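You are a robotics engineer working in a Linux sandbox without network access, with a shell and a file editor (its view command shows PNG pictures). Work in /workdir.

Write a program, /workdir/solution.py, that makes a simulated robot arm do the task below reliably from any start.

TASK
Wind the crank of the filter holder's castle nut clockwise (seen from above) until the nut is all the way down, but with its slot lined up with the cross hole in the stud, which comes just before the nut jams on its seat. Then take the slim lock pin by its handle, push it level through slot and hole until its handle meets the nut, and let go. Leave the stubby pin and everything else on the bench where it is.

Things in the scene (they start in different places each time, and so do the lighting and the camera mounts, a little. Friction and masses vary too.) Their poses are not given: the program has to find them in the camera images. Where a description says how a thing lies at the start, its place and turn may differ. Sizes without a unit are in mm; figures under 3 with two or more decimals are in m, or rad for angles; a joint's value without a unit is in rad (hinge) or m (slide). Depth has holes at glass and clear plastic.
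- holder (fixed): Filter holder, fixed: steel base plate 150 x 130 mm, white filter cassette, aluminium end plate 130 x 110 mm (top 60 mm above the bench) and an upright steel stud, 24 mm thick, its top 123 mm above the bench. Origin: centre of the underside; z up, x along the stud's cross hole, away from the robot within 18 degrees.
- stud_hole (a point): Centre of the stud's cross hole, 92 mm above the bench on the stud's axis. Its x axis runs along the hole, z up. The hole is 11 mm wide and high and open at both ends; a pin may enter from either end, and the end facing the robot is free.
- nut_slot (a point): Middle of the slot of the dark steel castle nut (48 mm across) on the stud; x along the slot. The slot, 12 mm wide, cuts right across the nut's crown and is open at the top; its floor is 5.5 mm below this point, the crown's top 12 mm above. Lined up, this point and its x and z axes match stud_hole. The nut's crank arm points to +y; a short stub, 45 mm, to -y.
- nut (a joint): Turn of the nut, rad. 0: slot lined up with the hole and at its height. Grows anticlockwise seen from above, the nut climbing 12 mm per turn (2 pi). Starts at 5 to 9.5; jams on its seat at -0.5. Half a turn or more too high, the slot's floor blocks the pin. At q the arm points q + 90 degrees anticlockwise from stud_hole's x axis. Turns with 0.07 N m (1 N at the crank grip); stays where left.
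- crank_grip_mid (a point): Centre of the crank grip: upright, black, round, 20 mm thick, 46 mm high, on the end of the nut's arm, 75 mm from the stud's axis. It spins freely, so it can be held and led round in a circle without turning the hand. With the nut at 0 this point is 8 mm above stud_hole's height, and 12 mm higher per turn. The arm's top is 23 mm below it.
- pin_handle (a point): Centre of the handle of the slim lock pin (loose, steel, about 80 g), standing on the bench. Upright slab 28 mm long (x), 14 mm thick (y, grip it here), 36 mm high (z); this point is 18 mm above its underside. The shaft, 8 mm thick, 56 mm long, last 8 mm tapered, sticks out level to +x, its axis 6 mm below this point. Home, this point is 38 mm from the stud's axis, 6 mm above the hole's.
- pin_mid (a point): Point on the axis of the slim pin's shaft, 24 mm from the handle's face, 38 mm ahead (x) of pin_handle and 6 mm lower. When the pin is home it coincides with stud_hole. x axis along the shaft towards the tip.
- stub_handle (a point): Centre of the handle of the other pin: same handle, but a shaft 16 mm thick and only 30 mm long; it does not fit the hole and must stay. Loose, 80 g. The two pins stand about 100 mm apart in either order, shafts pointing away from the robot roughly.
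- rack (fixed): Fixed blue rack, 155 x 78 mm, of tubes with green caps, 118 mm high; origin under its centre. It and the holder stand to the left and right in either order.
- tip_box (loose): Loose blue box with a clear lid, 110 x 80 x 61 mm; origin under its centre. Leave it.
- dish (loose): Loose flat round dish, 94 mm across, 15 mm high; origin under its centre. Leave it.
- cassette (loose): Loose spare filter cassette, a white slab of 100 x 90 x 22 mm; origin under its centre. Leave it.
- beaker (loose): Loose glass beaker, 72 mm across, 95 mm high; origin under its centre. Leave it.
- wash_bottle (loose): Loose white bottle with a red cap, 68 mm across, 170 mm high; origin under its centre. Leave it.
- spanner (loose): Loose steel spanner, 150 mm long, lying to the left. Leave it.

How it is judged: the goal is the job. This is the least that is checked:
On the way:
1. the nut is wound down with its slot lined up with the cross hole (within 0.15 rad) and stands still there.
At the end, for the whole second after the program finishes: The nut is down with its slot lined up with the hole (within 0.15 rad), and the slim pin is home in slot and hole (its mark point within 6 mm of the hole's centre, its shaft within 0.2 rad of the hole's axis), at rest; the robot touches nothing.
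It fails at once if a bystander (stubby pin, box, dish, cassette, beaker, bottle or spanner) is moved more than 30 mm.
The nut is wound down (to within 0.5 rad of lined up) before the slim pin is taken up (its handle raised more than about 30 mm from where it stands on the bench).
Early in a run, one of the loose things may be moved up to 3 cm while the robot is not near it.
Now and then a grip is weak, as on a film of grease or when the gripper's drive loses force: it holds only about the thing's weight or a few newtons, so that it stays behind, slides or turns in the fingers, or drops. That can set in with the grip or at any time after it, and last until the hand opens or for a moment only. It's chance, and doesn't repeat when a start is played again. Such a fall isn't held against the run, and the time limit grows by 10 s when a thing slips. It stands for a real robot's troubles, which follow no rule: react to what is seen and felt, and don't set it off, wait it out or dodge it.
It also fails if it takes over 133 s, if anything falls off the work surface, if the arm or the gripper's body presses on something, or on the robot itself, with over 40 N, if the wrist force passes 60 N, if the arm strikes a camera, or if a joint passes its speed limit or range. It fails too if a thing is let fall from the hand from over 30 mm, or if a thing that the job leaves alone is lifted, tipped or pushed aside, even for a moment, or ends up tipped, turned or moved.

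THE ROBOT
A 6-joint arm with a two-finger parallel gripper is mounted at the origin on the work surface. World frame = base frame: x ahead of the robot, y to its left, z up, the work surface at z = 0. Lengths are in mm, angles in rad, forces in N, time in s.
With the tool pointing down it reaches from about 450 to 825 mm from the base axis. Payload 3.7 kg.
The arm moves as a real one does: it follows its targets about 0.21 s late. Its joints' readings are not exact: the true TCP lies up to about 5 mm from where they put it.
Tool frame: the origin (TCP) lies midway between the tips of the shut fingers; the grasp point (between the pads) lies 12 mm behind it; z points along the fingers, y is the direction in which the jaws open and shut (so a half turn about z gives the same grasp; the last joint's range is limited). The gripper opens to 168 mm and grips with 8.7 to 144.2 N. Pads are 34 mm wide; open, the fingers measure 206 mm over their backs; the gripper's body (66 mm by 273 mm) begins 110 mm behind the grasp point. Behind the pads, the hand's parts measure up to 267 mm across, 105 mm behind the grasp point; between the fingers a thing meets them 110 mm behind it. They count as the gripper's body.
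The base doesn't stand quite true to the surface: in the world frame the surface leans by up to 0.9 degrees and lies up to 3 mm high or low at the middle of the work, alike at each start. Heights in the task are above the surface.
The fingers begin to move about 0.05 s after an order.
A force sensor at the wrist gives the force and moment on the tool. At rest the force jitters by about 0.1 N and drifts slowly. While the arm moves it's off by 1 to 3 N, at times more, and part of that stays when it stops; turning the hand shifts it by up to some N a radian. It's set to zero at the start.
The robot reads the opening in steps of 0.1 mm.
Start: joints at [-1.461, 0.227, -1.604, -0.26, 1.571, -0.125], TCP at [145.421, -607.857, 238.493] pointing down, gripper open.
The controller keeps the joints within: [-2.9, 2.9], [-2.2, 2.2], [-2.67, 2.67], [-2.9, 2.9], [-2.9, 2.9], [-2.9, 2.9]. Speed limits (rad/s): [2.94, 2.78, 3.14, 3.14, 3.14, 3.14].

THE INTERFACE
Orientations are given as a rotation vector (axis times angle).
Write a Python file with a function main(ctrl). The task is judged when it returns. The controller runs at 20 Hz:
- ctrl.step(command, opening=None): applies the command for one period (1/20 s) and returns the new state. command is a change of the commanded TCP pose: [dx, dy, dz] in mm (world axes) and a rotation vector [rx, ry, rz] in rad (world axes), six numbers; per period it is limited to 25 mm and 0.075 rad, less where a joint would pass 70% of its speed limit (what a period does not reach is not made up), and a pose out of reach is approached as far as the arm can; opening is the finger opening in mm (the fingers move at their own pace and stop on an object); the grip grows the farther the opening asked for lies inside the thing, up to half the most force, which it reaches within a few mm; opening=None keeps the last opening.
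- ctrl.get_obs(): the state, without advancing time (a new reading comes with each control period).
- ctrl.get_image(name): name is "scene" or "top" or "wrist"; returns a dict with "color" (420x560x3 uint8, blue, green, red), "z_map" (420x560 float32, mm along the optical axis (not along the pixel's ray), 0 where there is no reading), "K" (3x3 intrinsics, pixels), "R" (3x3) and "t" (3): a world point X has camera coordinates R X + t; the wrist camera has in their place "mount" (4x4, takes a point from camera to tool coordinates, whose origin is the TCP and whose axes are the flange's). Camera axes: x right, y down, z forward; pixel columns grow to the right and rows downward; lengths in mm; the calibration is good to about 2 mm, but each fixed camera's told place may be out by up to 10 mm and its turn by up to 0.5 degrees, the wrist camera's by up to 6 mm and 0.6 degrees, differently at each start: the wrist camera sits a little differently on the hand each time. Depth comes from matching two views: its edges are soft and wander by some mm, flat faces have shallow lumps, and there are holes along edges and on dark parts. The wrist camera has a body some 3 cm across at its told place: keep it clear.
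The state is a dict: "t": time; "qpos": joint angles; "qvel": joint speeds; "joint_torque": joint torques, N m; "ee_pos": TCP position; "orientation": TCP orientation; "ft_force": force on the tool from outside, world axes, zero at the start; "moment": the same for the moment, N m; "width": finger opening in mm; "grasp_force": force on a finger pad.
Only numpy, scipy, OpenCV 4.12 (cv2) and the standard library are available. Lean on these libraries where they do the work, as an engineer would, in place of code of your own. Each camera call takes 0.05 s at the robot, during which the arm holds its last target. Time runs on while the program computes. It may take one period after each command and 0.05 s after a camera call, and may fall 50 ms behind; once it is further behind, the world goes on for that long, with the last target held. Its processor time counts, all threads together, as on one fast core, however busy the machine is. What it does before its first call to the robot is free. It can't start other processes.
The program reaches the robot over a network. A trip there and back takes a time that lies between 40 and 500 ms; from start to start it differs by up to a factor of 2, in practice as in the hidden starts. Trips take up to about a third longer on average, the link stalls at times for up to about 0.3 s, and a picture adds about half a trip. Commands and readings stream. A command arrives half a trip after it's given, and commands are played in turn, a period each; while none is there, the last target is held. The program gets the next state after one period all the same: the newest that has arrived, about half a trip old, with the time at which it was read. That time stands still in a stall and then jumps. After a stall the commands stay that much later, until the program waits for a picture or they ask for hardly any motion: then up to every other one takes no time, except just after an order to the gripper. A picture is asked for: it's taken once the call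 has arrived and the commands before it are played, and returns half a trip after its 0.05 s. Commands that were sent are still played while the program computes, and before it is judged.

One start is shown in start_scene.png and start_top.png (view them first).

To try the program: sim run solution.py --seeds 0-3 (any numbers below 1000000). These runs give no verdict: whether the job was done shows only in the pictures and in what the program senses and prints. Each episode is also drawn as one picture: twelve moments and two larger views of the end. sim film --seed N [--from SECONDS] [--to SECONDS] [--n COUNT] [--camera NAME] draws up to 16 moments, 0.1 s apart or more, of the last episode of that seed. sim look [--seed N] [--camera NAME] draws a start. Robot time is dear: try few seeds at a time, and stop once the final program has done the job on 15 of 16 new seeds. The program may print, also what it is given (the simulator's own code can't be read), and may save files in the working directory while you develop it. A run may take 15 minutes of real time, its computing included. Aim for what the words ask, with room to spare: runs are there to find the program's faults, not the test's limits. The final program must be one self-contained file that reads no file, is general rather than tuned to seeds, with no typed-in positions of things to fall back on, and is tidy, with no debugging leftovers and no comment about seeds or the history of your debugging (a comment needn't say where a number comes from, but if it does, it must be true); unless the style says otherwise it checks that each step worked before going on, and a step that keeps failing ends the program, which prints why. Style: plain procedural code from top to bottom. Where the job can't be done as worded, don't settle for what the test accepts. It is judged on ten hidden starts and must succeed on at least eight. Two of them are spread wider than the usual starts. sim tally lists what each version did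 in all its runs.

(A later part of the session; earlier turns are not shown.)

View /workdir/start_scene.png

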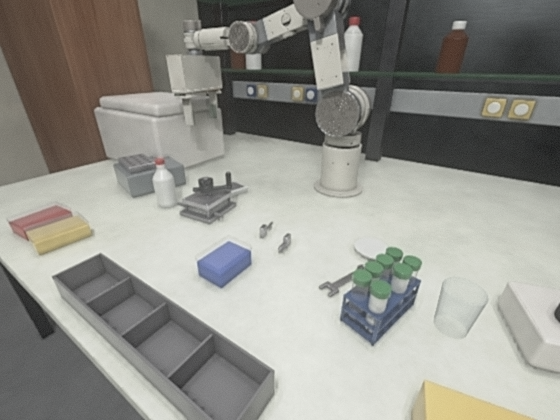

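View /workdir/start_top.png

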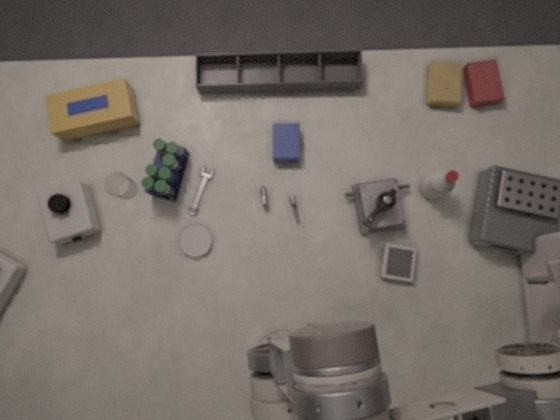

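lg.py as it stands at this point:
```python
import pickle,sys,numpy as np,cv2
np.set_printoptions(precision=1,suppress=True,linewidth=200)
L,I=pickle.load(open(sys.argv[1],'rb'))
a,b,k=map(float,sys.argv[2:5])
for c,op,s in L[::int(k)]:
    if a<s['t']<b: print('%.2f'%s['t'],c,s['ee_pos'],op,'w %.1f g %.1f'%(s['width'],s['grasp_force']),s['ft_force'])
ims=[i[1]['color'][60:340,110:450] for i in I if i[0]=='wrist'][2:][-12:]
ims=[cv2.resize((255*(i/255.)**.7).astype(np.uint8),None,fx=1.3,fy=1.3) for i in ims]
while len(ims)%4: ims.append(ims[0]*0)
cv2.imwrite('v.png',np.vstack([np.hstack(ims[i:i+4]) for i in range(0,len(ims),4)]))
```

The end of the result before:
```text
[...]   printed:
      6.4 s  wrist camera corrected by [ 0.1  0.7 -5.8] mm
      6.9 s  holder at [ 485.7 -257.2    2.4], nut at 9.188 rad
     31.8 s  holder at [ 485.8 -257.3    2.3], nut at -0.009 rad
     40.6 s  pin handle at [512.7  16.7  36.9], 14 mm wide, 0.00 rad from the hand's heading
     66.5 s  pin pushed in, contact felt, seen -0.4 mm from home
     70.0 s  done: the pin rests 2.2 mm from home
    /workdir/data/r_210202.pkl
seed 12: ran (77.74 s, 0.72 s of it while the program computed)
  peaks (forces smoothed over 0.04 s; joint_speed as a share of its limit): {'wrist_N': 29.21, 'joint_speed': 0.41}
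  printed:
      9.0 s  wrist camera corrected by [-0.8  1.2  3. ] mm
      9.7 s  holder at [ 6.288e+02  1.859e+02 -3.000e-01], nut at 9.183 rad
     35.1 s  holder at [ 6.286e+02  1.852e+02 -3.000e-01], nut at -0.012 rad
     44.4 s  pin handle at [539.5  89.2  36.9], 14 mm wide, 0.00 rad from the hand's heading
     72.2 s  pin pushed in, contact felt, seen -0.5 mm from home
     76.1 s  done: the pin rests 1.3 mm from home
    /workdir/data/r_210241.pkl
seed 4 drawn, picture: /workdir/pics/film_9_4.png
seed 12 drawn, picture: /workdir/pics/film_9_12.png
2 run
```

```bash
cd /workdir; cat > fp.py <<'E'
import pickle,sys,numpy as np
np.set_printoptions(precision=1,suppress=True,linewidth=200)
L,I=pickle.load(open(sys.argv[1],'rb'));thr=float(sys.argv[2])
print('max q6',max(abs(s['qpos'][5]) for _,_,s in L),'min q3',min(s['qpos'][2] for _,_,s in L))
for c,op,s in L[::2]:
    if np.linalg.norm(s['ft_force'])>thr: print('%.2f'%s['t'],c,s['ee_pos'],op,'w %.1f g %.1f'%(s['width'],s['grasp_force']),s['ft_force'])
E
python3 fp.py data/r_210202.pkl 9;python3 fp.py data/r_210241.pkl 9; python3 lg.py data/r_210241.pkl 56 73 6
```

View /workdir/v.png

```text
max q6 2.7001118898527667 min q3 -2.4245777824235697
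65.36 [ 446.5 -246.3   99.8] [ 445.6 -246.1   99.4] None w 13.9 g 17.4 [-10.6   4.1   6.9]
65.46 [ 445.4 -246.    99.7] [ 445.6 -246.2   99.1] None w 13.9 g 17.4 [-13.    5.1   7.6]
65.55 [ 445.4 -246.    99.7] [ 445.7 -246.3   98.9] None w 13.9 g 17.4 [-15.4   6.    9. ]
65.66 [ 445.4 -246.    99.7] [ 445.7 -246.3   98.8] None w 13.9 g 17.4 [-15.2   5.6   9.2]
65.76 [ 445.4 -246.    99.7] [ 445.6 -246.2   98.8] None w 13.9 g 17.4 [-13.3   4.5   8.5]
max q6 2.816333517307404 min q3 -2.20714049362532
71.03 [590.3 192.7  96.8] [588.9 193.   96.5] None w 13.9 g 17.4 [-12.3   0.3   7.1]
71.13 [588.7 193.   96.7] [589.1 193.1  96.3] None w 13.9 g 17.5 [-17.6  -0.3  10.2]
71.23 [588.7 193.   96.7] [589.2 193.   96.1] None w 13.9 g 17.5 [-21.4  -0.7  12.7]
71.33 [588.7 193.   96.7] [589.4 193.1  96. ] None w 13.9 g 17.7 [-25.   -1.1  15.5]
71.42 [588.7 193.   96.7] [589.7 193.   96. ] None w 13.9 g 17.7 [-24.5  -1.3  15.2]
71.53 [588.7 193.   96.7] [589.7 193.   95.9] None w 13.9 g 17.7 [-24.8  -1.   15.7]
56.29 [536.5 157.  150. ] [540.5 130.8 150.3] None w 13.7 g 72.1 [ 0.7  0.9 -1. ]
56.59 [533.7 170.7 150. ] [538.4 144.9 150.3] None w 13.7 g 72.1 [ 1.   0.9 -0. ]
56.89 [530.9 182.8 150. ] [535.8 159.1 150.3] None w 13.7 g 72.1 [0.8 0.2 0.7]
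57.19 [528.5 192.7 150. ] [533.  172.5 150.3] None w 13.7 g 72.1 [-0.6  1.1 -0.2]
57.49 [526.5 200.  150. ] [530.3 184.  150.3] None w 13.7 g 72.1 [ 0.4 -0.3 -0.7]
57.79 [525.3 204.5 150. ] [527.9 193.5 150.3] None w 13.7 g 72.1 [-0.3 -0.1  0.1]
58.09 [524.7 206.6 150. ] [526.1 200.5 150.3] None w 13.7 g 72.1 [-0.1 -0.3 -0.3]
58.39 [524.5 207.1 150. ] [524.9 204.7 150.3] None w 13.7 g 72.1 [ 0.1 -0.1 -0.1]
58.70 [524.5 207.1 150. ] [524.6 206.6 150. ] None w 13.7 g 72.1 [-0.1  0.1 -1. ]
58.99 [524.5 207.1 150. ] [524.6 206.9 150. ] None w 13.7 g 72.1 [-0.1 -0.1 -0.7]
60.00 [524.6 207.  150. ] [524.6 207.  150. ] 13.524000000000001 w 13.7 g 72.1 [-0.1 -0.1 -0.7]
60.30 [524.5 207.  148.1] [524.5 207.  150. ] None w 13.7 g 72.1 [-0.1  0.  -0.6]
60.60 [524.5 206.9 136.2] [524.6 207.  150. ] None w 13.9 g 17.4 [ 0.  -0.2 -0.6]
60.90 [524.4 206.8 117.2] [525.4 207.2 147.5] None w 13.9 g 17.4 [ 0.  -0.5 -0.7]
61.20 [524.4 206.7 101.9] [524.6 207.2 133.3] None w 13.9 g 17.4 [-0.3  0.2 -0.9]
61.50 [524.4 206.7  97.4] [524.2 207.2 114.5] None w 13.9 g 17.4 [-0.6  0.  -0.8]
61.80 [524.4 206.7  97.4] [524.2 206.8 101.1] None w 13.9 g 17.4 [-0.3 -0.1 -0.7]
62.10 [524.4 206.7  97.4] [524.5 206.8  97.9] None w 13.9 g 17.4 [ 0.2  0.  -0.6]
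62.40 [524.4 206.7  97.4] [524.5 206.8  97.6] None w 13.9 g 17.4 [-0.1 -0.1 -0.6]
63.52 [524.4 206.7  97.4] [524.4 206.7  97.4] None w 13.9 g 17.4 [-0.1 -0.1 -0.5]
63.83 [524.  206.6  97.3] [524.4 206.7  97.4] None w 13.9 g 17.4 [-0.  -0.  -0.6]
64.12 [524.1 206.5  97.3] [524.4 206.8  97.4] None w 13.9 g 17.4 [-0.1  0.1 -0.5]
64.43 [524.8 206.4  97.3] [523.8 206.5  96.9] None w 13.9 g 17.4 [ 0.  -0.2 -0.6]
64.72 [526.9 206.   97.2] [523.7 206.4  96.8] None w 13.9 g 17.4 [ 0.1 -0.1 -0.7]
65.03 [530.4 205.2  97.2] [525.2 206.3  97.5] None w 13.9 g 17.4 [-0.2 -0.2 -0.7]
65.33 [535.3 204.2  97.2] [527.4 205.8  97.2] None w 13.9 g 17.4 [-0.2  0.2 -1. ]
65.62 [541.5 202.9  97.2] [531.1 205.1  97.2] None w 13.9 g 17.4 [ 0.4 -0.1 -0.7]
65.92 [548.6 201.4  97.1] [536.2 204.   97.2] None w 13.9 g 17.4 [-0.1 -0.1 -0.5]
66.22 [556.1 199.8  97.1] [542.5 202.7  97.1] None w 13.9 g 17.4 [ 0.3 -0.  -0.6]
66.53 [563.5 198.3  97. ] [549.6 201.3  97.1] None w 13.9 g 17.4 [-0.6 -0.4 -1. ]
66.83 [570.3 196.9  97. ] [557.3 199.7  97. ] None w 13.9 g 17.4 [-0.6  0.3 -0.6]
67.12 [576.1 195.6  97. ] [564.4 198.2  97. ] None w 13.9 g 17.4 [ 0.  -0.2 -0.4]
67.42 [580.6 194.7  96.9] [571.1 196.7  97. ] None w 13.9 g 17.4 [-0.4  0.1 -0.1]
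67.72 [583.6 194.1  96.9] [576.7 195.5  96.9] None w 13.9 g 17.4 [ 0.2  0.1 -0.8]
68.03 [585.1 193.7  96.9] [581.  194.6  96.9] None w 13.9 g 17.4 [-0.1 -0.  -0.8]
68.33 [585.6 193.6  96.9] [583.8 194.   96.9] None w 13.9 g 17.4 [-0.1 -0.2 -0.4]
68.63 [585.6 193.6  96.9] [585.2 193.7  96.9] None w 13.9 g 17.4 [-0.1 -0.2 -1. ]
68.92 [585.6 193.6  96.9] [585.6 193.7  96.9] None w 13.9 g 17.4 [-0.2 -0.2 -0.8]
69.22 [585.6 193.6  96.9] [585.6 193.6  96.9] None w 13.9 g 17.4 [-0.2 -0.2 -0.6]
69.53 [585.9 193.6  96.9] [585.6 193.6  96.9] None w 13.9 g 17.4 [-0.2 -0.2 -0.6]
69.83 [586.8 193.4  96.9] [585.7 193.6  96.9] None w 13.9 g 17.4 [-0.2 -0.3 -0.8]
70.13 [588.2 193.1  96.9] [586.1 193.6  96.9] None w 13.9 g 17.4 [-0.3 -0.1 -0.7]
70.42 [589.7 192.8  96.9] [586.9 193.4  96.9] None w 13.9 g 17.4 [-0.2  0.  -0.9]
70.72 [591.1 192.5  96.9] [588.1 193.1  96.9] None w 13.9 g 17.4 [-0.1 -0.  -0.8]
71.03 [590.3 192.7  96.8] [588.9 193.   96.5] None w 13.9 g 17.4 [-12.3   0.3   7.1]
71.33 [588.7 193.   96.7] [589.4 193.1  96. ] None w 13.9 g 17.7 [-25.   -1.1  15.5]
72.33 [588.8 192.5  96.5] [588.8 192.5  96.6] 39.870000000000005 w 13.9 g 17.4 [-0.8 -0.2 -1.1]
72.63 [588.8 192.5  96.5] [588.8 192.7  96.8] 39.870000000000005 w 13.9 g 17.4 [-0.5 -0.2 -0.8]
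72.93 [588.8 192.5  96.5] [588.9 192.8  96.9] 39.870000000000005 w 38.7 g 0.0 [-0.2 -0.  -0.1]
```

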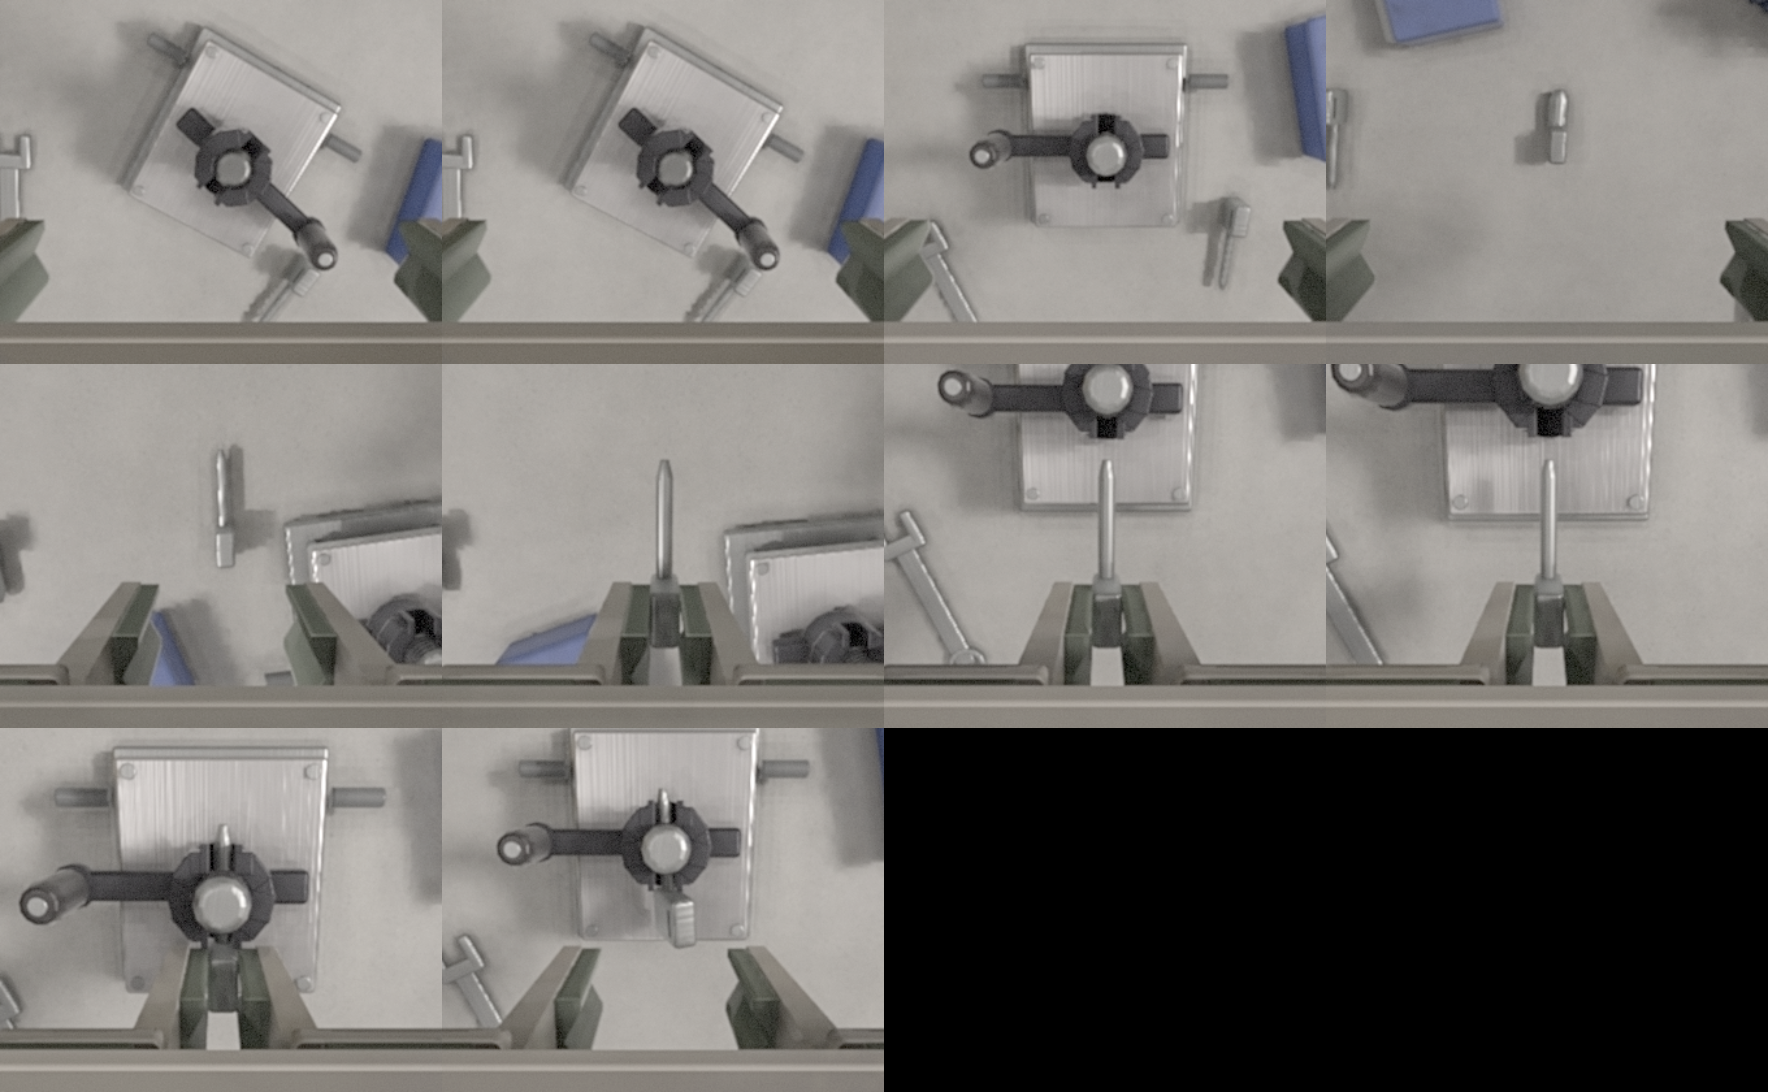

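```bash
cd /workdir; sim film --seed 12 --from 72.4 --to 77.7 --n 16 --camera wrist
```

```text
picture: /workdir/pics/part_1_12.png
```

View /workdir/pics/part_1_12.png

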